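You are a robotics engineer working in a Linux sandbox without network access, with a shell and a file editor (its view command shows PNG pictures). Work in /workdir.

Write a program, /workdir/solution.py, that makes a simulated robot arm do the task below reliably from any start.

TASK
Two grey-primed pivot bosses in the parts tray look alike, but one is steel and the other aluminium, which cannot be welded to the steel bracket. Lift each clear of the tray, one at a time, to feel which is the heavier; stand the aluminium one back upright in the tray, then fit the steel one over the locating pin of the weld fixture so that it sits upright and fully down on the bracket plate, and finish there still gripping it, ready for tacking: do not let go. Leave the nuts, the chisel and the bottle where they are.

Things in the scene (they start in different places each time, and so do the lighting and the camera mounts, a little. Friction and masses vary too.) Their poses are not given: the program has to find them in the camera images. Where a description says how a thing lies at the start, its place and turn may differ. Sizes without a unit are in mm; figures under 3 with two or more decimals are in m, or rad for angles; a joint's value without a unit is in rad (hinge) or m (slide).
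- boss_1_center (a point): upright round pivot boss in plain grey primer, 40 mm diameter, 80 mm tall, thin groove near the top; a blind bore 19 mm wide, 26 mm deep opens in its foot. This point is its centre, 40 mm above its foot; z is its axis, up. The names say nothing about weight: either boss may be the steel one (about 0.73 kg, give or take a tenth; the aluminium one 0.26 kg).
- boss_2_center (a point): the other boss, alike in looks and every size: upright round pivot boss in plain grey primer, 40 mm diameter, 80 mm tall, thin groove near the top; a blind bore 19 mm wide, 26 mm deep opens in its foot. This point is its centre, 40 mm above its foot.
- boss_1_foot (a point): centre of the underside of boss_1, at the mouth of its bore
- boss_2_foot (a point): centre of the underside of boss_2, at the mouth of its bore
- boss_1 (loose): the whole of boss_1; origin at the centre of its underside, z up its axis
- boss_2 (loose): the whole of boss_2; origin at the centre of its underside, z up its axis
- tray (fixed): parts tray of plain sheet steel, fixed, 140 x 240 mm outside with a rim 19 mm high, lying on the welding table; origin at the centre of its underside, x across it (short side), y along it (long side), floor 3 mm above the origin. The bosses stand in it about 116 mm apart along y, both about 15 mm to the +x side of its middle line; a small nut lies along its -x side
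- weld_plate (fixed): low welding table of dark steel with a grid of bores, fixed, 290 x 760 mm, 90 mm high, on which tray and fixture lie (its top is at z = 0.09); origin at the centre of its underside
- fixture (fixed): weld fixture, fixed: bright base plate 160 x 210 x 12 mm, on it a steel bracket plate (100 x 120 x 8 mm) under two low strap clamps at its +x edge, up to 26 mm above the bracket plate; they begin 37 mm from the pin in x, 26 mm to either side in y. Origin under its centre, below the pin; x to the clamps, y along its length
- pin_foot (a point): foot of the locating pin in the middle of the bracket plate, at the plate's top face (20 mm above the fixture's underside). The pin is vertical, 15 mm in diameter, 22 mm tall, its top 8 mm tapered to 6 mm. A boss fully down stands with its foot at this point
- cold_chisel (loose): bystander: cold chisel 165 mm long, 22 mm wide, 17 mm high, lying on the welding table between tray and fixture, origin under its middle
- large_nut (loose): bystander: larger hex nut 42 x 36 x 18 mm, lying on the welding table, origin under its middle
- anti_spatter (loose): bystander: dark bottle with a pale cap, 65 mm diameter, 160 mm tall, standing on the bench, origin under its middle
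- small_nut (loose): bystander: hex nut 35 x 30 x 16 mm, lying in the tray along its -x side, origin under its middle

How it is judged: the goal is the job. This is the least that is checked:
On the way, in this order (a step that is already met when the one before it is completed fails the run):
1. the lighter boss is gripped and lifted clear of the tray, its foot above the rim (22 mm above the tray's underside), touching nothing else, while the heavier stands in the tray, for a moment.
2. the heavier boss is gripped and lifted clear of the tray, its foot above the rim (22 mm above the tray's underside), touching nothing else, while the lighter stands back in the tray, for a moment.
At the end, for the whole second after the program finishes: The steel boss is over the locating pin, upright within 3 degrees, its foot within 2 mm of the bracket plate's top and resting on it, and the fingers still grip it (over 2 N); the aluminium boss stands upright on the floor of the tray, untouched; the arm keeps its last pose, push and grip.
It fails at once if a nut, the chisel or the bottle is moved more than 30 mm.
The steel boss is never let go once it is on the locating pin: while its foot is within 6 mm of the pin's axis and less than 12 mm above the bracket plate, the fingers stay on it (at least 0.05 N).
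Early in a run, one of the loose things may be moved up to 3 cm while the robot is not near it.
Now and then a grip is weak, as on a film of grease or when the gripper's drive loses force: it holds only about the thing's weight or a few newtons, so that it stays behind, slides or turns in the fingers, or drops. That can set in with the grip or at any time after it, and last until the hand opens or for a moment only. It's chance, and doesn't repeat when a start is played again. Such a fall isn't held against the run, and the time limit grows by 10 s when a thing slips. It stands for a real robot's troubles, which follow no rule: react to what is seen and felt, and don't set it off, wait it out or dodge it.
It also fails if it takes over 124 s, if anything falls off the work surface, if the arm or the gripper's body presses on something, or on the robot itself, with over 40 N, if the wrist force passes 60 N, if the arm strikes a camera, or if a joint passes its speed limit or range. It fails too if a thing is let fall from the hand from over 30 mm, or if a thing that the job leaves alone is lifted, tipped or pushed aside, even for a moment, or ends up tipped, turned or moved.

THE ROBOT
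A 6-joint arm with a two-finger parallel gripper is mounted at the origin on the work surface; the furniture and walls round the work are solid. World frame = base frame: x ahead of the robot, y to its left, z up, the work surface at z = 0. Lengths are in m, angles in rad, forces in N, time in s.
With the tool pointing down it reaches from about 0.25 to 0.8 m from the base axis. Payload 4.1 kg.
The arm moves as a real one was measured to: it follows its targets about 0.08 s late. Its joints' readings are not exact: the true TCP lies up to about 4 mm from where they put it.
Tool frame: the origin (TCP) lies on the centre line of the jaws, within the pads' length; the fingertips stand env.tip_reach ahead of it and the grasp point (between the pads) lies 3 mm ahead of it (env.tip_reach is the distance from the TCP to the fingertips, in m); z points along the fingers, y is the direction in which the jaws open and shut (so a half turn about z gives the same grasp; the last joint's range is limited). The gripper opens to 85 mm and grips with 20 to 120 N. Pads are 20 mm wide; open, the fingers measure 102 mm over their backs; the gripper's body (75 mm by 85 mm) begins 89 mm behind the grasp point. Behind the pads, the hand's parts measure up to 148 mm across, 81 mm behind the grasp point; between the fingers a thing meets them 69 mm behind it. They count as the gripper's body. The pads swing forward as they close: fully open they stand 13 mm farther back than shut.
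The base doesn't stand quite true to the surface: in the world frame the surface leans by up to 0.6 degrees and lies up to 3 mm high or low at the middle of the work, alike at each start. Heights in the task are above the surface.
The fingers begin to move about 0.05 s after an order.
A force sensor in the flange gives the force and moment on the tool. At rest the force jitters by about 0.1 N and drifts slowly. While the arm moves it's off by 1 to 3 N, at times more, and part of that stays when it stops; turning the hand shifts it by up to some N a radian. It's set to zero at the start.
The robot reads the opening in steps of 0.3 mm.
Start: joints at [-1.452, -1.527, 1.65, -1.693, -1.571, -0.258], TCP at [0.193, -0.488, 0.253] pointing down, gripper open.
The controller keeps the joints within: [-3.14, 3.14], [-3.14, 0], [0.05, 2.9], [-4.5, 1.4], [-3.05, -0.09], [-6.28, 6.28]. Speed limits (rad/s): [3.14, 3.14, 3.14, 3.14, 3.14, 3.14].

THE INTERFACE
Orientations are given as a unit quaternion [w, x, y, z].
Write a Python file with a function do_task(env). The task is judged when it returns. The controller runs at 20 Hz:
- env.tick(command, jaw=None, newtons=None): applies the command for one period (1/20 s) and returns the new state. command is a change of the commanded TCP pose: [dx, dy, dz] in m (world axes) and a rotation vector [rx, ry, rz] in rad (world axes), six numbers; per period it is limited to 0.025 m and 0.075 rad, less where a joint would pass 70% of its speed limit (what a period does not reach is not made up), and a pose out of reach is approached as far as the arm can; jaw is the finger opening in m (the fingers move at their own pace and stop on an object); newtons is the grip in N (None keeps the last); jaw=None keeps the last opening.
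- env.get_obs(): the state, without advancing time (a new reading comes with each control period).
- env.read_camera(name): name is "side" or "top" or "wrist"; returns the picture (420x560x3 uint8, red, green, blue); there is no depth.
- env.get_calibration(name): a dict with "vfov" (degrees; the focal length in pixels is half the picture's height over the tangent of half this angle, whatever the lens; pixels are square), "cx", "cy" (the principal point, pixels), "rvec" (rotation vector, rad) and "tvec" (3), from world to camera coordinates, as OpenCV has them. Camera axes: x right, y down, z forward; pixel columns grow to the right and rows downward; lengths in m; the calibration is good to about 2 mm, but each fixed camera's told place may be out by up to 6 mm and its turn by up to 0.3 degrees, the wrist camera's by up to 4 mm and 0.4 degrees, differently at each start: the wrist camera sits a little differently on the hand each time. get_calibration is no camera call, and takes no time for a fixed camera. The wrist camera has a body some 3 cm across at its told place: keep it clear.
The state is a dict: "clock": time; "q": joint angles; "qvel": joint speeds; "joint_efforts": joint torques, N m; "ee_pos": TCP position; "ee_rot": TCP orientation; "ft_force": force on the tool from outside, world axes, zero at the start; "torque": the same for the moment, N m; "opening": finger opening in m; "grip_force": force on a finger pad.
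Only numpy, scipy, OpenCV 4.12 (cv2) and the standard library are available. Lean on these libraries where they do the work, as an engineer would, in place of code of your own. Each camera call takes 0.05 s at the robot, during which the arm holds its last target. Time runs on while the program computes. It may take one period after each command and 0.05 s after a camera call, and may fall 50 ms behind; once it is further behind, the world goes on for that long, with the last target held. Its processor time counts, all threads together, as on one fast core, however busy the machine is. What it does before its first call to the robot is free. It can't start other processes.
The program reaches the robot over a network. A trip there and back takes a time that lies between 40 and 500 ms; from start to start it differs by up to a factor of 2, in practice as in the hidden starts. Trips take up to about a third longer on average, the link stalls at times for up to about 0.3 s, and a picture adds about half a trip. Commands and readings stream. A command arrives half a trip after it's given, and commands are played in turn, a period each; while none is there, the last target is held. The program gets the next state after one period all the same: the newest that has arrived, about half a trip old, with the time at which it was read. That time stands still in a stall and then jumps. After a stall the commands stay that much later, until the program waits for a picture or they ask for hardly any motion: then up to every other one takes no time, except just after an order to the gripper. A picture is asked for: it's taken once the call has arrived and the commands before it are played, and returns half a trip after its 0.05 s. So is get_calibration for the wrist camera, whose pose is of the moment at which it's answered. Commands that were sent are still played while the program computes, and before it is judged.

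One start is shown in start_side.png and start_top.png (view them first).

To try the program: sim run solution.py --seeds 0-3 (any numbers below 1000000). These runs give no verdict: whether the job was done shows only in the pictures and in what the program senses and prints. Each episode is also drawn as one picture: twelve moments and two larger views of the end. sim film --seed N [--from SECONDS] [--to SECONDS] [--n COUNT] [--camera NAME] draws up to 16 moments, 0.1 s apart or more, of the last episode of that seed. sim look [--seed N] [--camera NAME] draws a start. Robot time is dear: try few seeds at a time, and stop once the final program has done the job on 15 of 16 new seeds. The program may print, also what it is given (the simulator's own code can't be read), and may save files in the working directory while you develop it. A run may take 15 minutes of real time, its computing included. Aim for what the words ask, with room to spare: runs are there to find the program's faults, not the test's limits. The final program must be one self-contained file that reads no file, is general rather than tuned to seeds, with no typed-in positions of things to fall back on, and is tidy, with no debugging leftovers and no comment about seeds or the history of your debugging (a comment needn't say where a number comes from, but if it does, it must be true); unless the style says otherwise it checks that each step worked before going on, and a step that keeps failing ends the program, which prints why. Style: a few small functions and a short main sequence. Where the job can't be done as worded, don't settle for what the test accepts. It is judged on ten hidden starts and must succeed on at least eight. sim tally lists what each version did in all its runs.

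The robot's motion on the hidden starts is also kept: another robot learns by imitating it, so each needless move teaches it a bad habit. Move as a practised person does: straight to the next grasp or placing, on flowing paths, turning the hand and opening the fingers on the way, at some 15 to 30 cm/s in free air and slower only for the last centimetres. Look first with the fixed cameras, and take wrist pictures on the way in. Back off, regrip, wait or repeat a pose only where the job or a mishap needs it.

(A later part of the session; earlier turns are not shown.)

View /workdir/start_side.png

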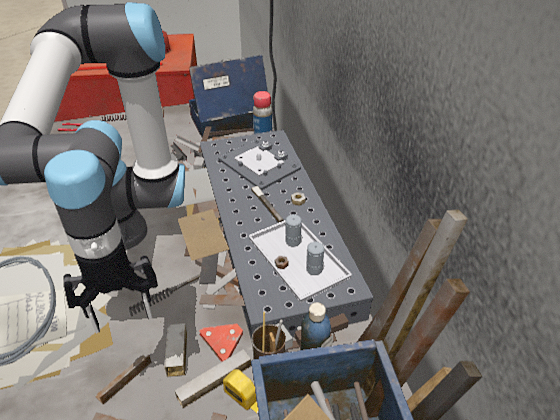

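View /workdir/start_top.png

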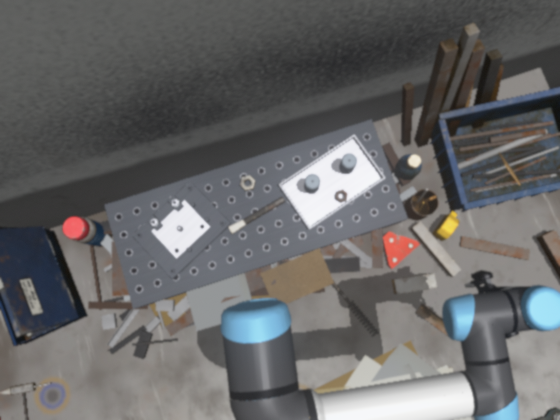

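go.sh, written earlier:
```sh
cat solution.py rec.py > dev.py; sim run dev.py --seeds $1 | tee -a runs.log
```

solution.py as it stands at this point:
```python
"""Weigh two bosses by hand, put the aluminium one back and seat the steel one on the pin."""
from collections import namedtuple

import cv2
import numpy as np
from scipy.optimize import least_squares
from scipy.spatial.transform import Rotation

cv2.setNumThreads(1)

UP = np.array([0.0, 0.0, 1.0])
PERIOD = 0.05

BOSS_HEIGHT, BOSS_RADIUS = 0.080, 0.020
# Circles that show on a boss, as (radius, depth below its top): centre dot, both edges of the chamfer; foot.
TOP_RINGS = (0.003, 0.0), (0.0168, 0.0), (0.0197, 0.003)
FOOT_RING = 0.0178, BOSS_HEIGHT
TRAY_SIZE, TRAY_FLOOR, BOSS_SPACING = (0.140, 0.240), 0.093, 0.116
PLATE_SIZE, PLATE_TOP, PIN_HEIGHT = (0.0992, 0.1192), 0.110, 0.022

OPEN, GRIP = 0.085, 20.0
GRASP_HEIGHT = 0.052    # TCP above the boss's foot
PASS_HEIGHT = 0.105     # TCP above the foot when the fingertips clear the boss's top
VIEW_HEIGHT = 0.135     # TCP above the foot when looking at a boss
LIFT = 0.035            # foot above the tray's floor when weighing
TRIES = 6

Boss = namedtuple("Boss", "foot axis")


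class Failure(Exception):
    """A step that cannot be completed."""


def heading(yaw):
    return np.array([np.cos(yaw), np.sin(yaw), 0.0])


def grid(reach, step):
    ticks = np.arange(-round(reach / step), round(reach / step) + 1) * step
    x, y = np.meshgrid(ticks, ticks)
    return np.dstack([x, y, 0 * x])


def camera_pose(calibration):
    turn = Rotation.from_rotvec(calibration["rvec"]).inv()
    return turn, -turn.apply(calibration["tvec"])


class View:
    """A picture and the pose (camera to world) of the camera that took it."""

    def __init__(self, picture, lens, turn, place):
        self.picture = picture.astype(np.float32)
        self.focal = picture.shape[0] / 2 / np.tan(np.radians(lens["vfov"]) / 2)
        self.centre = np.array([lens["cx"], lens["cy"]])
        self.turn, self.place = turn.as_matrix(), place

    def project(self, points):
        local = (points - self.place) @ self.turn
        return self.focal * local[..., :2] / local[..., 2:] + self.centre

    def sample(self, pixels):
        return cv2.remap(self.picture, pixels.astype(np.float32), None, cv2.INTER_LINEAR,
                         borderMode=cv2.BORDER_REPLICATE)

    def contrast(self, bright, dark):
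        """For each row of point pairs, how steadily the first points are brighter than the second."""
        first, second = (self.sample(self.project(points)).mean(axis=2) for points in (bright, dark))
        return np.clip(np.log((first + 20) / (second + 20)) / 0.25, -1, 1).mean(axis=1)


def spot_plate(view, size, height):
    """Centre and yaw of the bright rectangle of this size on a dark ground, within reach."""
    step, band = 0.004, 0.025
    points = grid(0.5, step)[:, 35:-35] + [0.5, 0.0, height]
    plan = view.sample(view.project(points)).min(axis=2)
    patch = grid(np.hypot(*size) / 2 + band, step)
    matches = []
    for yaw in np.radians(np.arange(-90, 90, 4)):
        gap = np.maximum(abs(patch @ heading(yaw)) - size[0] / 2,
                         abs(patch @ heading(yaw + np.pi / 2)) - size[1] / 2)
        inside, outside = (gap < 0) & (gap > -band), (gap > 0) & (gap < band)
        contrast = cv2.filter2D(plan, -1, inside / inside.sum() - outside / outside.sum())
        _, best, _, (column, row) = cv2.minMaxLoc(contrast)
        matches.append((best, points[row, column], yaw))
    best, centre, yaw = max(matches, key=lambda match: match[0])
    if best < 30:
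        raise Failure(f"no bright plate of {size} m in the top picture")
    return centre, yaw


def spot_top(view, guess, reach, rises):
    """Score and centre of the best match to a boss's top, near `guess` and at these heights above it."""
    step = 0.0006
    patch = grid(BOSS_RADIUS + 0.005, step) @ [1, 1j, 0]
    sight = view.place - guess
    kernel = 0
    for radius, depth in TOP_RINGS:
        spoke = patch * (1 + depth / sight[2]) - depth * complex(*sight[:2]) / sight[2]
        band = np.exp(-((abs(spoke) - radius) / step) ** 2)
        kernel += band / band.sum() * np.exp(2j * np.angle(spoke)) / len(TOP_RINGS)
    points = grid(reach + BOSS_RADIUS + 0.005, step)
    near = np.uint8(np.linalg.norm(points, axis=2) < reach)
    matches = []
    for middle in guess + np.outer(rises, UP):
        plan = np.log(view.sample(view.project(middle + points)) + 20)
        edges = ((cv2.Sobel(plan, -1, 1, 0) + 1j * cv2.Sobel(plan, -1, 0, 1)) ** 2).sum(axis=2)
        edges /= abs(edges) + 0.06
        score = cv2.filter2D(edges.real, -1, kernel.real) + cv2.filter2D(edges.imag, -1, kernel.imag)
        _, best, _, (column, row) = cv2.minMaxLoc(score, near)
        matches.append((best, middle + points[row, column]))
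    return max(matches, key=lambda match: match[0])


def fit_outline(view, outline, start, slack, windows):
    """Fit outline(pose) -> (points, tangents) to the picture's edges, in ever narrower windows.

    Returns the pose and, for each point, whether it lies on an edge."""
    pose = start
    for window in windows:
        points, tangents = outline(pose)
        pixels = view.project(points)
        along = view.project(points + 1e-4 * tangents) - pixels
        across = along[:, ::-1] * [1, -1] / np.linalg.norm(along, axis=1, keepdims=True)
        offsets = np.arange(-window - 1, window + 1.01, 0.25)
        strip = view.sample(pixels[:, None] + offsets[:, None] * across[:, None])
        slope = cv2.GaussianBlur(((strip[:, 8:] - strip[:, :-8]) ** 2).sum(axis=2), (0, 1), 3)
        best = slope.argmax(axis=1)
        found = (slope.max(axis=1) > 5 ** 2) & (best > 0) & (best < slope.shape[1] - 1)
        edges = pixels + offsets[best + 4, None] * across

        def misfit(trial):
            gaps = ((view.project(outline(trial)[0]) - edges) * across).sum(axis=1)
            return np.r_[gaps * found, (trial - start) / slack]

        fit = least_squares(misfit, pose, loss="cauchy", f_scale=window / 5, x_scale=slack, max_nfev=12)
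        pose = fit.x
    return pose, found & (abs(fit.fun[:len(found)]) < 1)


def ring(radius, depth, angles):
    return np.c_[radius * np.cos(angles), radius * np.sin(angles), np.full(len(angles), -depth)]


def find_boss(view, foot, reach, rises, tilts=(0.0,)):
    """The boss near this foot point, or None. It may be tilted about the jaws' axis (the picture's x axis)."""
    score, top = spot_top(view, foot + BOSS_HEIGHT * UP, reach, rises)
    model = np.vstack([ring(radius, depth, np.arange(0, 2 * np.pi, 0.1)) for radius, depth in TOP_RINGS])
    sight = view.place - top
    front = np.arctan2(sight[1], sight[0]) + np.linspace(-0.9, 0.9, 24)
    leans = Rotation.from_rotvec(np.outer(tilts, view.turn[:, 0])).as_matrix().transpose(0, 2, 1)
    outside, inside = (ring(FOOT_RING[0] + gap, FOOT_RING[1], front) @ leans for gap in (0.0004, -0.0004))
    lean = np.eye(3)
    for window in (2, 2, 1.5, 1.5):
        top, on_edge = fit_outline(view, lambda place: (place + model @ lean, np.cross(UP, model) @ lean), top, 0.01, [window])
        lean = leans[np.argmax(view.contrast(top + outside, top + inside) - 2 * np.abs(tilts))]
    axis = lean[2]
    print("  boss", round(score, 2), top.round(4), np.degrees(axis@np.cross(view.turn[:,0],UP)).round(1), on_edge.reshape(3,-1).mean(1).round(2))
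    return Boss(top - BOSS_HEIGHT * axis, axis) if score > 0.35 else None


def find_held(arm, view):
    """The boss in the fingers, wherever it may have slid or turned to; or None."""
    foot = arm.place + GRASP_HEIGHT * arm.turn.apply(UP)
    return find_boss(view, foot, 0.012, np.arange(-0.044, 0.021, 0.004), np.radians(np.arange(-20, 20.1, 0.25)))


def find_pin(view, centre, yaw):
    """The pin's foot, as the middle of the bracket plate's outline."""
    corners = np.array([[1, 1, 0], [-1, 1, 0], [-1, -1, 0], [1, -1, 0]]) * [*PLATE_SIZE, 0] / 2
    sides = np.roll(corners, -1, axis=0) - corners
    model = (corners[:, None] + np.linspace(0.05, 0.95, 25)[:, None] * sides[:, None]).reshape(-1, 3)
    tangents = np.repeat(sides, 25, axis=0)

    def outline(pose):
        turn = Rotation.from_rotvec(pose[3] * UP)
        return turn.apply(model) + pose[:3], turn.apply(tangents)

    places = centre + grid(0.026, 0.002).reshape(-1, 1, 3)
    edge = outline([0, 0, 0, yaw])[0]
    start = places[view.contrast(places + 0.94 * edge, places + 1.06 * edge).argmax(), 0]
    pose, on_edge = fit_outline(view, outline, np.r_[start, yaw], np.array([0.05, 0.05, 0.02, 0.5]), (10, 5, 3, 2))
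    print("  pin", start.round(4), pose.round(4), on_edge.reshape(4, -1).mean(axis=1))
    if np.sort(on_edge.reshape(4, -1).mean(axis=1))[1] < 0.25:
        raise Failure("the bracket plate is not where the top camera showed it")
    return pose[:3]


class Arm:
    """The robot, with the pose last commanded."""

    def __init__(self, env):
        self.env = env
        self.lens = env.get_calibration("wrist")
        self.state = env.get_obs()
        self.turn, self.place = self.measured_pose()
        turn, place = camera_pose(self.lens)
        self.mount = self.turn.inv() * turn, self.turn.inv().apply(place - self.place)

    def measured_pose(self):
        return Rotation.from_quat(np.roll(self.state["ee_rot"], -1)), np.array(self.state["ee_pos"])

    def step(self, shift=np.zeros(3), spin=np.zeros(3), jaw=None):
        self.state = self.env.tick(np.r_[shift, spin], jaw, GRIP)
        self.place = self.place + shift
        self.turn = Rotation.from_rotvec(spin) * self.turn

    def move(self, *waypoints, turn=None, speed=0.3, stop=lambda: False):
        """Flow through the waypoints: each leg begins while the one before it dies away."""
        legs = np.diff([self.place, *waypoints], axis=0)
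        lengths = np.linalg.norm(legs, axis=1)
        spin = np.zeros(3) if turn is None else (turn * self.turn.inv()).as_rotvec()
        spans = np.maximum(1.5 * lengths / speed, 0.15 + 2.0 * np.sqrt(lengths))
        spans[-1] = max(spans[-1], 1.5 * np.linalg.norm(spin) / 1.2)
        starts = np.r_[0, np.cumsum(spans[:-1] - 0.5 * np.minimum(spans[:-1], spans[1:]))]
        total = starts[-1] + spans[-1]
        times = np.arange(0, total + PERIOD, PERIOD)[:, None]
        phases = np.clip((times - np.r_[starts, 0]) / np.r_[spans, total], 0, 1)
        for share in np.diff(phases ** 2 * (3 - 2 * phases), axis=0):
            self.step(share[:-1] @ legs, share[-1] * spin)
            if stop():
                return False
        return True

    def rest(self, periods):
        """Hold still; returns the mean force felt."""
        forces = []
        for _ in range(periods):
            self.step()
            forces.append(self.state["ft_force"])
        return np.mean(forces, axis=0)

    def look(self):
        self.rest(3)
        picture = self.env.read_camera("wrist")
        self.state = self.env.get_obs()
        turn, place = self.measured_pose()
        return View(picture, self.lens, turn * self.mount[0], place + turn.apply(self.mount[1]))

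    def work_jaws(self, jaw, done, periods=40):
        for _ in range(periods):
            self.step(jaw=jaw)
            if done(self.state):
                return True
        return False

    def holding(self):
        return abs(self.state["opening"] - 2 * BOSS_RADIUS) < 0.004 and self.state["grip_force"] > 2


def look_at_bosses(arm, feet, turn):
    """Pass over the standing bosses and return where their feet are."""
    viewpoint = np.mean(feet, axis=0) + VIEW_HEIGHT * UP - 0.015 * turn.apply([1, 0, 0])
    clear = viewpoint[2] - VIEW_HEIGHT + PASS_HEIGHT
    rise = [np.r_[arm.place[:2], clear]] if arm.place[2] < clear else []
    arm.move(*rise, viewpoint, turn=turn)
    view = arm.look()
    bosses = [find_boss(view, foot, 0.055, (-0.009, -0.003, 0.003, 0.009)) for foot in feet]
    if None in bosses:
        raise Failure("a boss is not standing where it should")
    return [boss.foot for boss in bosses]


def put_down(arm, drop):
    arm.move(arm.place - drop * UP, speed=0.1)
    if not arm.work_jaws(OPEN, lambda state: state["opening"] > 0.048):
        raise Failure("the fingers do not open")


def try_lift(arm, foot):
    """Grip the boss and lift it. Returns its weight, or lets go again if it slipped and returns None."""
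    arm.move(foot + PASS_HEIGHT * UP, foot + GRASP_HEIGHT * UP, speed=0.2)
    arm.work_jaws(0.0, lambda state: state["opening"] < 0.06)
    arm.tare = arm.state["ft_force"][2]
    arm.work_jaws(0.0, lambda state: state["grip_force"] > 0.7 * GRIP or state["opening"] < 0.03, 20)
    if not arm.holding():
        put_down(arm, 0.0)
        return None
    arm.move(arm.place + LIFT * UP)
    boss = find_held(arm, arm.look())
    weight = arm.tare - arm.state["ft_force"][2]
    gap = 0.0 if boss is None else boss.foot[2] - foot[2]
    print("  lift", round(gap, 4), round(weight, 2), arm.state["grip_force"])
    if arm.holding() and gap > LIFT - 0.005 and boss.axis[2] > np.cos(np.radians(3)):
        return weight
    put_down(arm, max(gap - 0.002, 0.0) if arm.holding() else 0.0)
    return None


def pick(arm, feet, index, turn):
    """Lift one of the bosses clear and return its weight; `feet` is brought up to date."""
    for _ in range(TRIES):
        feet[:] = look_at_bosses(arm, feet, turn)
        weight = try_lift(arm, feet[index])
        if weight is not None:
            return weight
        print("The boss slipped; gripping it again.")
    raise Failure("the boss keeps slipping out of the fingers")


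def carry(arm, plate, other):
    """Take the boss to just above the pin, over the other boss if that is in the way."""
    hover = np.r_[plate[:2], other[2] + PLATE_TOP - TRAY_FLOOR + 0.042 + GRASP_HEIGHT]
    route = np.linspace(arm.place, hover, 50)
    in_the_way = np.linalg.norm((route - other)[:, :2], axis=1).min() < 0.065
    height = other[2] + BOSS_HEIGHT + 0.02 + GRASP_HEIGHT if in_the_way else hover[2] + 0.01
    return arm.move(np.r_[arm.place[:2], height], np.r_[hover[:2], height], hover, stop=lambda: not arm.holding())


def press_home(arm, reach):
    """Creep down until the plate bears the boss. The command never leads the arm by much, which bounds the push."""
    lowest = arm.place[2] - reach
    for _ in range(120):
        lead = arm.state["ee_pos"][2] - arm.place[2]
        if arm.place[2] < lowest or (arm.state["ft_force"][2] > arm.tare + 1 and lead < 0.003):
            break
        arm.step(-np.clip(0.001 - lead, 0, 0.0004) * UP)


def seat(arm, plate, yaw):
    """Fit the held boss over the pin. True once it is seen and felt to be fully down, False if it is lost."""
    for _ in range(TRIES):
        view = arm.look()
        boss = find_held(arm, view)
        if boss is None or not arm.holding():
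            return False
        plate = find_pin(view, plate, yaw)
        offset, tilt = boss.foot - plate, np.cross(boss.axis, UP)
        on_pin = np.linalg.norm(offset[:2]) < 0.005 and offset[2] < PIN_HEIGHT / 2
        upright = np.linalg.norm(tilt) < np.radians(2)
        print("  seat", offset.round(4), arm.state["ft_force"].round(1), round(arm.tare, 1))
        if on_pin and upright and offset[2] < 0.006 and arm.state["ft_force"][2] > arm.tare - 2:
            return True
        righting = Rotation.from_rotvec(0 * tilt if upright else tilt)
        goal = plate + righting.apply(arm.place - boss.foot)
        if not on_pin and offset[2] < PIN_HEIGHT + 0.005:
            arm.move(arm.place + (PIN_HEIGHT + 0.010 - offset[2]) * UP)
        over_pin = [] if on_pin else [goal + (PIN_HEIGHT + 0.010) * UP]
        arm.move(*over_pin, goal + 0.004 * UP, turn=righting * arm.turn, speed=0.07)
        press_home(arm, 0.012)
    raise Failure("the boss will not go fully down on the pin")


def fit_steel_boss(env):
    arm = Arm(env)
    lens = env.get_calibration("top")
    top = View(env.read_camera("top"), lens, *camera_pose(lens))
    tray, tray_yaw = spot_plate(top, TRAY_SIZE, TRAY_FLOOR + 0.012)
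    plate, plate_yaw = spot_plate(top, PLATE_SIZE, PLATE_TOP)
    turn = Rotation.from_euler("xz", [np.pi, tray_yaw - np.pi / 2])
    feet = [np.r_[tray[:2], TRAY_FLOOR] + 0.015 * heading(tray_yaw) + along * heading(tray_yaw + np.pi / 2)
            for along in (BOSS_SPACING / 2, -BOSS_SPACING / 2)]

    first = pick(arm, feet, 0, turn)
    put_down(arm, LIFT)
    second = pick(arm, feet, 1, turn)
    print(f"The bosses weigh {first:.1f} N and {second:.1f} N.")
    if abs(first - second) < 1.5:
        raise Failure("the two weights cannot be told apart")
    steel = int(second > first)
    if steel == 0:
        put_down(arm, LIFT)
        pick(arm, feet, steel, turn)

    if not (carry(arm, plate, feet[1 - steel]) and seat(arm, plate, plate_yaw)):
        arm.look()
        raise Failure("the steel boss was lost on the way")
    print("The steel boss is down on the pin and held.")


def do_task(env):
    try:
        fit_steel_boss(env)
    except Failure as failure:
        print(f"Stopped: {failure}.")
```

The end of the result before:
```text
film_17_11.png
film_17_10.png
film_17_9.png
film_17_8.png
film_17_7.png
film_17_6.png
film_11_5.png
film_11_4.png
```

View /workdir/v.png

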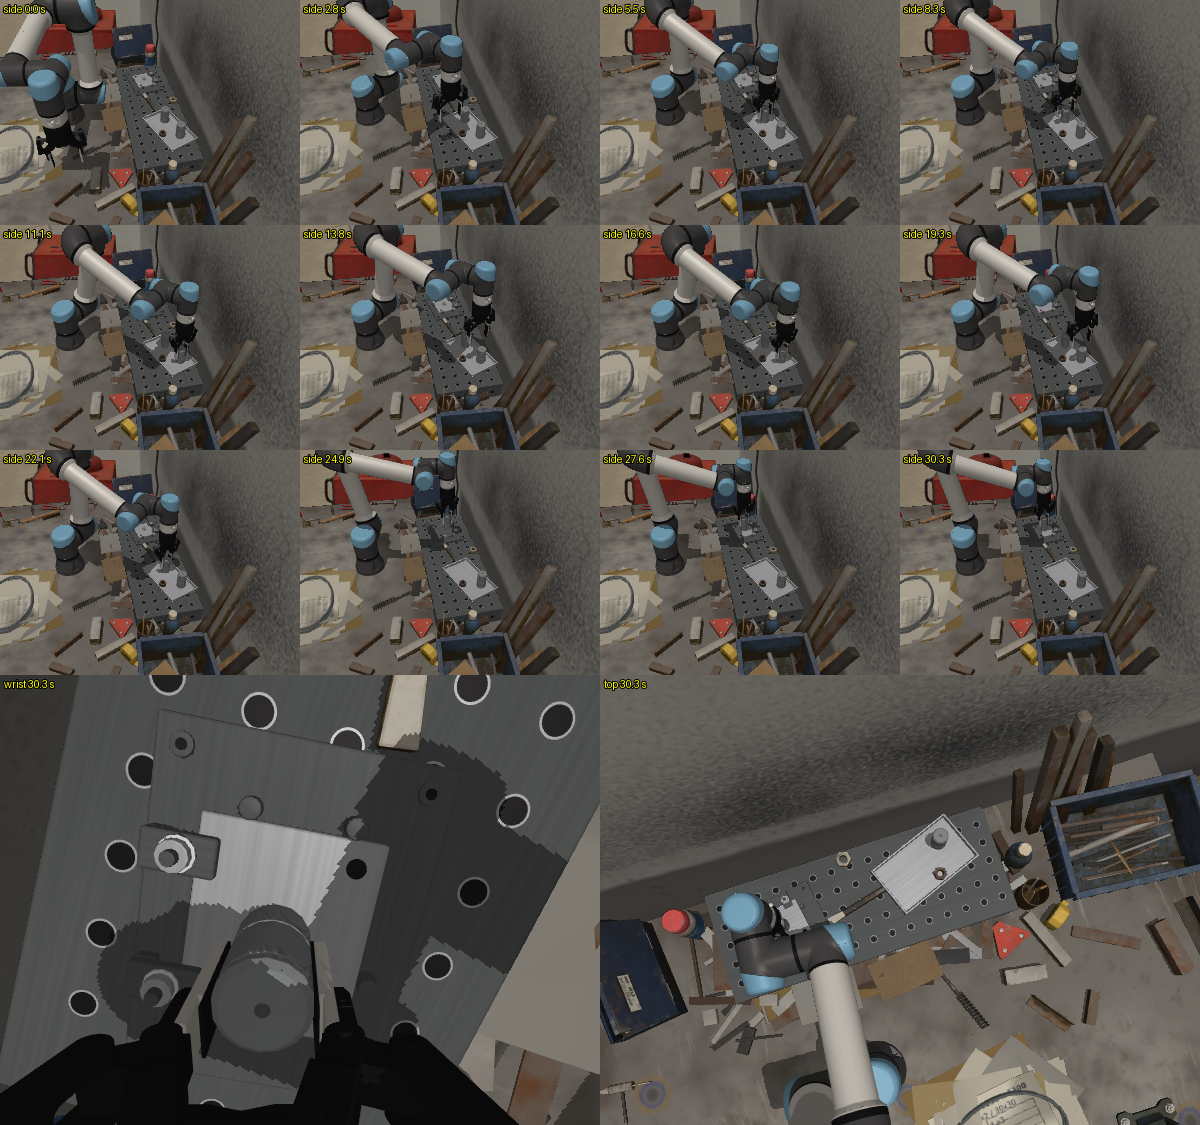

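```bash
cd /workdir; cat > solution.py <<'E'
"""Weigh two bosses by hand, put the aluminium one back and seat the steel one on the locating pin.

The top camera finds the tray and the fixture. The wrist camera finds the bosses, checks every
lift, and sees the held boss and the bracket plate in one picture, so that errors in the arm's
and the camera's pose cancel when the one is brought over the other.
"""
from collections import namedtuple

import cv2
import numpy as np
from scipy.optimize import least_squares
from scipy.spatial.transform import Rotation

cv2.setNumThreads(1)

UP = np.array([0.0, 0.0, 1.0])
PERIOD = 0.05

BOSS_HEIGHT, BOSS_RADIUS = 0.080, 0.020
# Circles as they show on a boss, (radius, depth below its top): the dot and the chamfer's edges; the foot.
TOP_RINGS = (0.003, 0.0), (0.0168, 0.0), (0.0197, 0.003)
FOOT_RING = 0.0178, BOSS_HEIGHT
TRAY_SIZE, TRAY_FLOOR = (0.140, 0.240), 0.093
BOSS_SLOTS = (0.015, 0.058, 0.0), (0.015, -0.058, 0.0)    # where to look, in the tray's frame
PLATE_FACE, PLATE_TOP, PIN_HEIGHT = (0.0992, 0.1192), 0.110, 0.022

OPEN, GRIP = 0.085, 20.0
GRASP_HEIGHT = 0.047    # TCP above the foot when gripping
PASS_HEIGHT = 0.105     # TCP above the foot when the fingertips clear the boss
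VIEW_HEIGHT = 0.135     # TCP above the foot when looking for the boss
LIFT = 0.035            # foot above the tray's floor when weighing
HOVER = 0.040           # foot above the bracket plate when looking for the pin
TRIES = 6

Boss = namedtuple("Boss", "foot axis")
Hold = namedtuple("Hold", "weight gap")


class Failure(Exception):
    """A step that cannot be completed."""


# Seeing

def about_z(yaw):
    return Rotation.from_rotvec(yaw * UP)


def grid(reach, step):
    ticks = np.arange(-round(reach / step), round(reach / step) + 1) * step
    x, y = np.meshgrid(ticks, ticks)
    return np.dstack([x, y, 0 * x])


def ring(radius, depth, angles):
    return np.c_[radius * np.cos(angles), radius * np.sin(angles), np.full(len(angles), -depth)]


def camera_pose(calibration):
    turn = Rotation.from_rotvec(calibration["rvec"]).inv()
    return turn, -turn.apply(calibration["tvec"])


class View:
    """A picture and the pose (camera to world) of the camera that took it."""

    def __init__(self, picture, lens, turn, place):
        self.picture = picture.astype(np.float32)
        self.focal = picture.shape[0] / 2 / np.tan(np.radians(lens["vfov"]) / 2)
        self.centre = np.array([lens["cx"], lens["cy"]])
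        self.turn, self.place = turn.as_matrix(), place

    def project(self, points):
        local = (points - self.place) @ self.turn
        return self.focal * local[..., :2] / local[..., 2:] + self.centre

    def sample(self, pixels):
        return cv2.remap(self.picture, pixels.astype(np.float32), None, cv2.INTER_LINEAR,
                         borderMode=cv2.BORDER_REPLICATE)

    def contrast(self, bright, dark):
        """For each row of point pairs, how steadily the first points are brighter than the second."""
        first, second = (self.sample(self.project(points)).mean(axis=2) for points in (bright, dark))
        return np.clip(np.log((first + 20) / (second + 20)) / 0.25, -1, 1).mean(axis=1)


def spot_plate(view, size, height):
    """Centre and yaw of the bright rectangle of this size on a dark ground, ahead of the robot."""
    step, band = 0.004, 0.025
    points = grid(0.5, step)[:, 35:-35] + [0.5, 0.0, height]
    plan = view.sample(view.project(points)).min(axis=2)
    patch = grid(np.hypot(*size) / 2 + band, step)
    matches = []
    for yaw in np.radians(np.arange(-90, 90, 4)):
        gap = (abs(patch @ about_z(yaw).as_matrix())[..., :2] - np.divide(size, 2)).max(axis=2)
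        inside, outside = (gap < 0) & (gap > -band), (gap > 0) & (gap < band)
        contrast = cv2.filter2D(plan, -1, inside / inside.sum() - outside / outside.sum())
        _, best, _, (column, row) = cv2.minMaxLoc(contrast)
        matches.append((best, points[row, column], yaw))
    best, centre, yaw = max(matches, key=lambda match: match[0])
    if best < 30:
        raise Failure("the top camera does not show the tray and the fixture")
    return centre, yaw


def spot_top(view, guess, reach, rises):
    """Score and centre of the best match to a boss's top, near `guess` and at these heights above it.

    Only the edges' directions count (as doubled angles), so shadows matter little."""
    step = 0.0006
    patch = grid(BOSS_RADIUS + 0.005, step) @ [1, 1j, 0]
    sight = view.place - guess
    kernel = 0
    for radius, depth in TOP_RINGS:
        spoke = patch * (1 + depth / sight[2]) - depth * complex(*sight[:2]) / sight[2]
        band = np.exp(-((abs(spoke) - radius) / step) ** 2)
        kernel += band / band.sum() * np.exp(2j * np.angle(spoke)) / len(TOP_RINGS)
    points = grid(reach + BOSS_RADIUS + 0.005, step)
    near = np.uint8(np.linalg.norm(points, axis=2) < reach)
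    matches = []
    for middle in guess + np.outer(rises, UP):
        plan = np.log(view.sample(view.project(middle + points)) + 20)
        edges = ((cv2.Sobel(plan, -1, 1, 0) + 1j * cv2.Sobel(plan, -1, 0, 1)) ** 2).sum(axis=2)
        edges /= abs(edges) + 0.06
        score = cv2.filter2D(edges.real, -1, kernel.real) + cv2.filter2D(edges.imag, -1, kernel.imag)
        _, best, _, (column, row) = cv2.minMaxLoc(score, near)
        matches.append((best, middle + points[row, column]))
    return max(matches, key=lambda match: match[0])


def fit_outline(view, outline, start, slack, window):
    """Fit outline(pose) -> (points, tangents) to the strongest edges within `window` pixels.

    Returns the pose and, for each point, whether it lies on an edge."""
    points, tangents = outline(start)
    pixels = view.project(points)
    along = view.project(points + 0.01 * tangents) - pixels
    across = along[:, ::-1] * [1, -1] / np.linalg.norm(along, axis=1, keepdims=True)
    offsets = np.arange(-window - 1, window + 1.01, 0.25)
    strip = view.sample(pixels[:, None] + offsets[:, None] * across[:, None])
    slope = cv2.GaussianBlur(((strip[:, 8:] - strip[:, :-8]) ** 2).sum(axis=2), (0, 1), 3)
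    best = slope.argmax(axis=1)
    found = (slope.max(axis=1) > 25) & (best > 0) & (best < slope.shape[1] - 1)
    edges = pixels + offsets[best + 4, None] * across

    def misfit(pose):
        gaps = ((view.project(outline(pose)[0]) - edges) * across).sum(axis=1)
        return np.r_[gaps * found, (pose - start) / slack]

    fit = least_squares(misfit, start, loss="cauchy", f_scale=window / 5, x_scale=slack, max_nfev=12)
    return fit.x, found & (abs(fit.fun[:len(found)]) < 1)


def find_boss(view, foot, reach, rises, tilts=(0.0,)):
    """The boss near this foot point, or None. It may be tilted about the jaws' axis (the picture's x axis)."""
    score, top = spot_top(view, foot + BOSS_HEIGHT * UP, reach, rises)
    if score < 0.42:
        return None
    model = np.vstack([ring(radius, depth, np.arange(0, 2 * np.pi, 0.1)) for radius, depth in TOP_RINGS])
    sight = view.place - top
    front = np.arctan2(sight[1], sight[0]) + np.linspace(-0.9, 0.9, 24)
    leans = Rotation.from_rotvec(np.outer(tilts, view.turn[:, 0])).inv().as_matrix()
    outside, inside = (ring(FOOT_RING[0] + gap, FOOT_RING[1], front) @ leans for gap in (0.0004, -0.0004))
    lean = np.eye(3)
    for window in (2, 2, 1.5, 1.5):
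        top, _ = fit_outline(view, lambda at: (at + model @ lean, np.cross(UP, model) @ lean), top, 0.01, window)
        lean = leans[np.argmax(view.contrast(top + outside, top + inside) - 2 * np.abs(tilts))]
    return Boss(top - BOSS_HEIGHT * lean[2], lean[2])


def find_held(view, arm):
    """The boss between the fingers, wherever it may have slid or turned to; or None."""
    foot = arm.place + GRASP_HEIGHT * arm.turn.apply(UP)
    return find_boss(view, foot, 0.012, np.arange(-0.052, 0.017, 0.004), np.radians(np.arange(-20, 20.1, 0.25)))


def find_pin(view, centre, yaw):
    """The pin's foot, as the middle of the bracket plate's outline; the hand hides one side of that."""
    corners = np.array([[1, 1, 0], [-1, 1, 0], [-1, -1, 0], [1, -1, 0]]) * [*PLATE_FACE, 0] / 2
    sides = np.roll(corners, -1, axis=0) - corners
    model = (corners[:, None] + np.linspace(0.05, 0.95, 25)[:, None] * sides[:, None]).reshape(-1, 3)
    tangents = np.repeat(sides, 25, axis=0)

    def outline(pose):
        return about_z(pose[3]).apply(model) + pose[:3], about_z(pose[3]).apply(tangents)

    places, edge = centre + grid(0.026, 0.002).reshape(-1, 1, 3), about_z(yaw).apply(model)
    pose = np.r_[places[view.contrast(places + 0.94 * edge, places + 1.06 * edge).argmax(), 0], yaw]
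    for window in (10, 5, 3, 2):
        pose, on_edge = fit_outline(view, outline, pose, np.array([0.05, 0.05, 0.02, 0.5]), window)
    if (on_edge.reshape(4, -1).mean(axis=1) > 0.2).sum() < 3:
        raise Failure("the bracket plate is not where the top camera showed it")
    return pose[:3]


# Moving

class Arm:
    """The robot: its newest state, the pose last commanded, and the upward force read with an empty hand."""

    def __init__(self, env):
        self.env = env
        self.lens = env.get_calibration("wrist")
        self.state = env.get_obs()
        self.tare = 0.0
        self.turn, self.place = self.measured_pose()
        turn, place = camera_pose(self.lens)
        self.mount = self.turn.inv() * turn, self.turn.inv().apply(place - self.place)

    def measured_pose(self):
        return Rotation.from_quat(np.roll(self.state["ee_rot"], -1)), np.array(self.state["ee_pos"])

    def load(self):
        """The downward force on the hand."""
        return self.tare - self.state["ft_force"][2]

    def holding(self):
        return abs(self.state["opening"] - 2 * BOSS_RADIUS) < 0.005

    def step(self, shift=0 * UP, spin=0 * UP, jaw=None):
        self.state = self.env.tick(np.r_[shift, spin], jaw, GRIP)
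        self.place = self.place + shift
        self.turn = Rotation.from_rotvec(spin) * self.turn

    def move(self, *waypoints, turn=None, speed=0.3, stop=lambda: False):
        """Flow through the waypoints: each leg begins while the one before it dies away."""
        legs = np.diff([self.place, *waypoints], axis=0)
        lengths = np.linalg.norm(legs, axis=1)
        spin = 0 * UP if turn is None else (turn * self.turn.inv()).as_rotvec()
        spans = np.maximum(1.5 * lengths / speed, 0.15 + 2.0 * np.sqrt(lengths))
        spans[-1] = max(spans[-1], 1.3 * np.linalg.norm(spin))
        starts = np.r_[0, np.cumsum(spans[:-1] - 0.5 * np.minimum(spans[:-1], spans[1:]))]
        total = starts[-1] + spans[-1]
        times = np.arange(0, total + PERIOD, PERIOD)[:, None]
        phases = np.clip((times - np.r_[starts, 0]) / np.r_[spans, total], 0, 1)
        for share in np.diff(phases ** 2 * (3 - 2 * phases), axis=0):
            self.step(share[:-1] @ legs, share[-1] * spin)
            if stop():
                break

    def touch_down(self, reach):
        """Creep down until the boss is borne. The command leads the arm by 1 mm at most, which bounds the push."""
        lowest = self.place[2] - reach
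        for _ in range(300):
            lead = self.state["ee_pos"][2] - self.place[2]
            if self.place[2] < lowest or (self.load() < -1 and lead < 0.004):
                break
            self.step(-np.clip(0.001 - lead, 0, 0.0004) * UP)

    def work_jaws(self, jaw, done, periods=40):
        for _ in range(periods):
            self.step(jaw=jaw)
            if done(self.state):
                return True
        return False

    def release(self):
        if not self.work_jaws(OPEN, lambda state: state["opening"] > 0.048):
            raise Failure("the fingers do not open")

    def look(self):
        for _ in range(3):    # the arm lags, and a picture taken on the move is blurred
            self.step()
        picture = self.env.read_camera("wrist")
        self.state = self.env.get_obs()
        turn, place = self.measured_pose()
        return View(picture, self.lens, turn * self.mount[0], place + turn.apply(self.mount[1]))


# The job

def survey(env):
    """Where to look for the bosses' feet, the hand's turn for the tray, and the bracket plate's centre and yaw."""
    lens = env.get_calibration("top")
    view = View(env.read_camera("top"), lens, *camera_pose(lens))
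    tray, yaw = spot_plate(view, TRAY_SIZE, TRAY_FLOOR + 0.012)
    feet = list(np.r_[tray[:2], TRAY_FLOOR] + about_z(yaw).apply(BOSS_SLOTS))
    return feet, Rotation.from_euler("xz", [np.pi, yaw - np.pi / 2]), spot_plate(view, PLATE_FACE, PLATE_TOP)


def look_at_bosses(arm, feet, turn):
    """Pass over the bosses, check that they stand upright and return where their feet are."""
    middle = np.mean(feet, axis=0)
    clear = np.r_[arm.place[:2], middle[2] + PASS_HEIGHT]
    rise = [clear] if arm.place[2] < clear[2] else []
    arm.move(*rise, middle + VIEW_HEIGHT * UP - turn.apply([0.015, 0, 0]), turn=turn)
    view = arm.look()
    bosses = [find_boss(view, foot, 0.055, np.arange(-0.010, 0.016, 0.005)) for foot in feet]
    if any(boss is None for boss in bosses):
        raise Failure("a boss has fallen over or is out of sight")
    return [boss.foot for boss in bosses]


def put_down(arm, gap, reach=0.008):
    """Stand the boss on the floor that is `gap` below its foot, and let go."""
    arm.move(arm.place - max(gap - 0.002, 0) * UP, speed=0.1)
    arm.touch_down(reach)
    arm.release()


def try_lift(arm, foot):
    """Grip the boss, lift it and feel its weight. If it slips, leave it standing and return None."""
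    arm.move(foot + PASS_HEIGHT * UP, foot + GRASP_HEIGHT * UP, speed=0.2)
    arm.work_jaws(0.0, lambda state: state["opening"] < 0.06)
    arm.tare = arm.state["ft_force"][2]
    if not (arm.work_jaws(0.0, lambda state: state["grip_force"] > 0.7 * GRIP, 20) and arm.holding()):
        arm.release()
        return None
    arm.move(arm.place + LIFT * UP)
    boss = find_held(arm.look(), arm)
    gap = None if boss is None else boss.foot[2] - foot[2]
    if not arm.holding() or (gap is not None and gap < 0.004):
        arm.release()
    elif gap is None:
        put_down(arm, 0.0, LIFT)
    elif gap < LIFT - 0.006 or boss.axis[2] < np.cos(np.radians(3)) or arm.state["grip_force"] < 0.7 * GRIP:
        put_down(arm, gap)
    else:
        return Hold(arm.load(), gap)
    return None


def pick(arm, feet, index, turn):
    """Lift one of the bosses clear, gripping afresh after a slip; `feet` is brought up to date."""
    for _ in range(TRIES):
        feet[:] = look_at_bosses(arm, feet, turn)
        hold = try_lift(arm, feet[index])
        if hold:
            return hold
        print("The boss slipped; gripping it again.")
    raise Failure("the boss keeps slipping in the fingers")


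def pick_heavier(arm, feet, turn):
    """Weigh both bosses and finish holding the heavier. Returns the foot of the one left standing."""
    first = pick(arm, feet, 0, turn)
    put_down(arm, first.gap)
    second = pick(arm, feet, 1, turn)
    print(f"The bosses weigh {first.weight:.1f} N and {second.weight:.1f} N.")
    if second.weight > first.weight + 1:
        return feet[0]
    put_down(arm, second.gap)
    if first.weight < second.weight + 1:
        raise Failure("the two weights cannot be told apart")
    pick(arm, feet, 0, turn)
    return feet[1]


def carry(arm, plate, other):
    """Take the boss to just above the pin, over the other boss if that is in the way. False if it drops."""
    hover = np.r_[plate[:2], other[2] + PLATE_TOP - TRAY_FLOOR + HOVER + GRASP_HEIGHT]
    in_the_way = np.linalg.norm((np.linspace(arm.place, hover) - other)[:, :2], axis=1).min() < 0.065
    height = other[2] + BOSS_HEIGHT + 0.02 + GRASP_HEIGHT if in_the_way else hover[2] + 0.01
    arm.move(np.r_[arm.place[:2], height], np.r_[hover[:2], height], hover, stop=lambda: not arm.holding())
    return arm.holding()


def seat(arm, pin, yaw):
    """Fit the held boss over the pin. True once it is seen and felt to be fully down, False if it has dropped."""
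    for _ in range(TRIES):
        view = arm.look()
        if not arm.holding():
            return False
        boss, pin = find_held(view, arm), find_pin(view, pin, yaw)
        if boss is None:
            raise Failure("the boss cannot be made out between the fingers")
        offset, tilt = boss.foot - pin, np.cross(boss.axis, UP)
        on_pin = np.linalg.norm(offset[:2]) < 0.005 and offset[2] < PIN_HEIGHT / 2
        upright = np.linalg.norm(tilt) < np.radians(2)
        if on_pin and upright and offset[2] < 0.005 and arm.load() < 2 and arm.state["grip_force"] > 2:
            return True
        righting = Rotation.from_rotvec(0 * tilt if upright else tilt)
        goal = pin + righting.apply(arm.place - boss.foot)
        if not on_pin and offset[2] < PIN_HEIGHT + 0.004:
            arm.move(arm.place + (PIN_HEIGHT + 0.008 - offset[2]) * UP)
        over_pin = [] if on_pin else [goal + (PIN_HEIGHT + 0.010) * UP]
        arm.move(*over_pin, goal + min(offset[2], 0.004) * on_pin * UP + 0.004 * (not on_pin) * UP,
                 turn=righting * arm.turn, speed=0.07)
        arm.touch_down(0.012)
    raise Failure("the boss will not go fully down on the pin")


def fit_steel_boss(env):
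    arm = Arm(env)
    feet, turn, (plate, plate_yaw) = survey(env)
    other = pick_heavier(arm, feet, turn)
    for _ in range(TRIES):
        if carry(arm, plate, other) and seat(arm, plate, plate_yaw):
            return
        print("The steel boss dropped; looking for it.")
        below = np.r_[arm.state["ee_pos"][:2], other[2]]
        arm.release()
        pick(arm, [below], 0, turn)
    raise Failure("the steel boss keeps dropping")


def do_task(env):
    try:
        fit_steel_boss(env)
        print("The steel boss is down on the pin and held.")
    except Failure as failure:
        print(f"Stopped: {failure}.")
E
python3 - <<'E'
s=open('/workdir/solution.py').read()
s=s.replace('''        arm.move(*over_pin, goal + min(offset[2], 0.004) * on_pin * UP + 0.004 * (not on_pin) * UP,
                 turn=righting * arm.turn, speed=0.07)''','''        arm.move(*over_pin, goal + 0.004 * UP, turn=righting * arm.turn, speed=0.07)''')
open('/workdir/solution.py','w').write(s)
E
cat >> rec.py <<'E'
_fh,_fp,_st,_tl=find_held,find_pin,spot_top,try_lift
_last={}
def spot_top(*a):
    r=_st(*a); _last['s']=r[0]
    if r[0]<.55: print('  lowscore',round(r[0],2))
    return r
def find_held(v,arm):
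    b=_fh(v,arm); _last['b']=b; _last['arm']=arm
    if b: print('  held %.2f'%_last['s'],(arm.turn.inv().apply(b.foot-arm.state['ee_pos'])*1e3).round(1),'tilt %.1f load %.1f grip %.0f'%(np.degrees(np.arccos(min(1,b.axis[2]))),arm.load(),arm.state['grip_force']))
    return b
def find_pin(*a):
    p=_fp(*a); b=_last['b']
    if b: print('  offset',((b.foot-p)*1e3).round(1),_last['arm'].state['ft_force'].round(1))
    return p
E
sed -i 's/| tee -a runs.log/| tee -a runs.log | grep -v -e "^    pic" -e drawn -e printed: | sed "s\/peaks.*: {\/{\/"/' go.sh; bash go.sh 12-19
```

```text
seed 12: ran (37.02 s, 1.47 s of it while the program computed)
  {'wrist_N': 16.59, 'joint_speed': 0.2}
      held 0.84 [-0.8  0.4 82.4] tilt 0.0 load 1.7 grip 20
    The boss slipped; gripping it again.
      held 0.80 [-0.1  0.5 47.9] tilt 0.0 load 8.1 grip 21
      held 0.84 [ 0.3  0.5 46.3] tilt 0.0 load 4.0 grip 20
    The bosses weigh 8.1 N and 4.0 N.
      held 0.81 [-0.2  0.5 47.9] tilt 0.0 load 7.0 grip 21
      held 0.79 [-0.3  0.5 47.9] tilt 0.0 load 6.8 grip 21
      offset [-0.9  2.5 34.7] [-1.2 -0.1 -6.6]
      held 0.83 [-0.4  0.6 47.9] tilt 0.0 load -15.8 grip 23
      offset [0.7 0.5 0.8] [-5.4 -1.8 16.1]
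    The steel boss is down on the pin and held.
    LOG d/r1965.pkl
seed 13: ran (29.98 s, 1.27 s of it while the program computed)
  {'wrist_N': 13.7, 'joint_speed': 0.3}
      held 0.68 [ 0.2  2.9 82.1] tilt 0.2 load 0.7 grip 6
    The boss slipped; gripping it again.
      held 0.66 [-0.3  2.8 47.6] tilt 0.2 load 2.9 grip 20
      held 0.65 [-0.1  2.8 46.9] tilt 0.0 load 7.9 grip 21
    The bosses weigh 2.9 N and 7.9 N.
      held 0.64 [-0.   2.8 46.8] tilt 0.0 load 8.1 grip 21
      offset [ 1.9 -0.9 43.1] [ 0.  -0.2 -7.4]
      held 0.67 [ 0.2  2.9 46.8] tilt 0.2 load -11.2 grip 23
      offset [ 0.8 -0.8  0.7] [-2.6  1.4 11.9]
    The steel boss is down on the pin and held.
    LOG d/r1966.pkl
seed 14: ran (22.96 s, 0.97 s of it while the program computed)
  {'wrist_N': 11.8, 'joint_speed': 0.3}
      held 0.72 [-0.   1.8 47.3] tilt 0.0 load 2.4 grip 20
      held 0.70 [ 0.1  1.7 46.7] tilt 0.0 load 7.0 grip 21
    The bosses weigh 2.4 N and 7.0 N.
      held 0.72 [ 0.2  1.8 46.5] tilt 0.0 load 6.9 grip 21
      offset [-3.6  3.6 43.7] [ 0.3 -0.1 -7. ]
      held 0.72 [ 0.1  1.8 46.4] tilt 0.0 load -11.7 grip 23
      offset [ 0.8 -0.2  0.8] [-2.9  2.  11.5]
    The steel boss is down on the pin and held.
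    LOG d/r1967.pkl
seed 15: ran (25.47 s, 0.97 s of it while the program computed)
  {'wrist_N': 12.9, 'joint_speed': 0.31}
      held 0.81 [ 0.5 -2.8 49.7] tilt 0.2 load 2.9 grip 28
      held 0.80 [ 0.6 -2.8 45.8] tilt 0.2 load 7.3 grip 21
    The bosses weigh 2.9 N and 7.3 N.
      held 0.82 [ 0.6 -2.8 46.1] tilt 0.2 load 7.5 grip 21
      offset [-4.1 -1.5 45.8] [-0.3  0.3 -6.6]
      held 0.80 [ 0.6 -2.7 45.8] tilt 0.2 load -11.4 grip 23
      offset [ 0.7 -0.2  1.1] [-3.5  1.7 12.4]
    The steel boss is down on the pin and held.
    LOG d/r1970.pkl
seed 16: ran (32.76 s, 1.23 s of it while the program computed)
  {'wrist_N': 16.7, 'joint_speed': 0.21}
      held 0.79 [ 0.3  0.2 47.1] tilt 0.0 load 7.0 grip 21
      held 0.77 [ 0.4  0.1 46.5] tilt 0.0 load 2.0 grip 20
    The bosses weigh 7.0 N and 2.0 N.
      held 0.78 [ 0.2  0.2 47.3] tilt 0.0 load 5.5 grip 21
      held 0.77 [ 0.1  0.1 47.2] tilt 0.0 load 5.0 grip 21
      offset [-0.8 -9.9 35.6] [ 1.5  0.2 -6.1]
      held 0.78 [ 0.   0.2 47.3] tilt 0.0 load -17.2 grip 23
      offset [0.5 0.3 1.2] [-5.  -2.5 16.1]
    The steel boss is down on the pin and held.
    LOG d/r2028.pkl
seed 17: ran (29.17 s, 1.22 s of it while the program computed)
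  {'wrist_N': 13.53, 'joint_speed': 0.3}
      held 0.75 [ 0.   0.1 47.4] tilt 0.0 load 6.9 grip 21
      held 0.79 [ 0.2  0.1 46.5] tilt 0.0 load 2.6 grip 20
    The bosses weigh 6.9 N and 2.6 N.
      held 0.74 [-0.2  0.1 47.6] tilt 0.0 load 6.6 grip 21
      held 0.76 [-0.3  0.1 51.1] tilt 0.0 load 5.8 grip 31
      offset [-8.9  1.6 37.9] [ 0.2  0.4 -6.1]
      held 0.76 [-0.   0.2 50.9] tilt 0.2 load -12.2 grip 33
      offset [ 0.7 -0.6  0.7] [-2.8  2.  11.9]
    The steel boss is down on the pin and held.
    LOG d/r2046.pkl
seed 18: ran (22.83 s, 1.01 s of it while the program computed)
  {'wrist_N': 15.41, 'joint_speed': 0.2}
      held 0.69 [-0.2  1.4 47.7] tilt 0.0 load 2.8 grip 20
      held 0.70 [ 0.4  1.4 46.7] tilt 0.0 load 7.6 grip 21
    The bosses weigh 2.8 N and 7.6 N.
      held 0.71 [ 0.3  1.3 46.6] tilt 0.0 load 6.9 grip 21
      offset [ 3.4 -0.3 37.6] [ 0.2 -0.6 -6.3]
      held 0.71 [ 0.4  1.5 46.4] tilt 0.0 load -13.6 grip 23
      offset [0.9 0.1 0.7] [-4.4 -1.7 14.2]
    The steel boss is down on the pin and held.
    LOG d/r2062.pkl
seed 19: ran (25.47 s, 0.97 s of it while the program computed)
  {'wrist_N': 11.85, 'joint_speed': 0.31}
      held 0.75 [-0.1 -1.2 47.1] tilt 0.2 load 3.2 grip 20
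      held 0.79 [ 0.2 -1.2 46.9] tilt 0.2 load 8.1 grip 21
    The bosses weigh 3.2 N and 8.1 N.
      held 0.81 [ 0.1 -1.2 47. ] tilt 0.2 load 7.2 grip 21
      offset [ 1.9  3.4 43.4] [-0.4  0.7 -7.1]
      held 0.81 [-0.  -1.2 47. ] tilt 0.2 load -11.0 grip 23
      offset [ 0.8 -0.4  0.5] [-3.   2.4 11.1]
    The steel boss is down on the pin and held.
    LOG d/r2071.pkl
8 run
```

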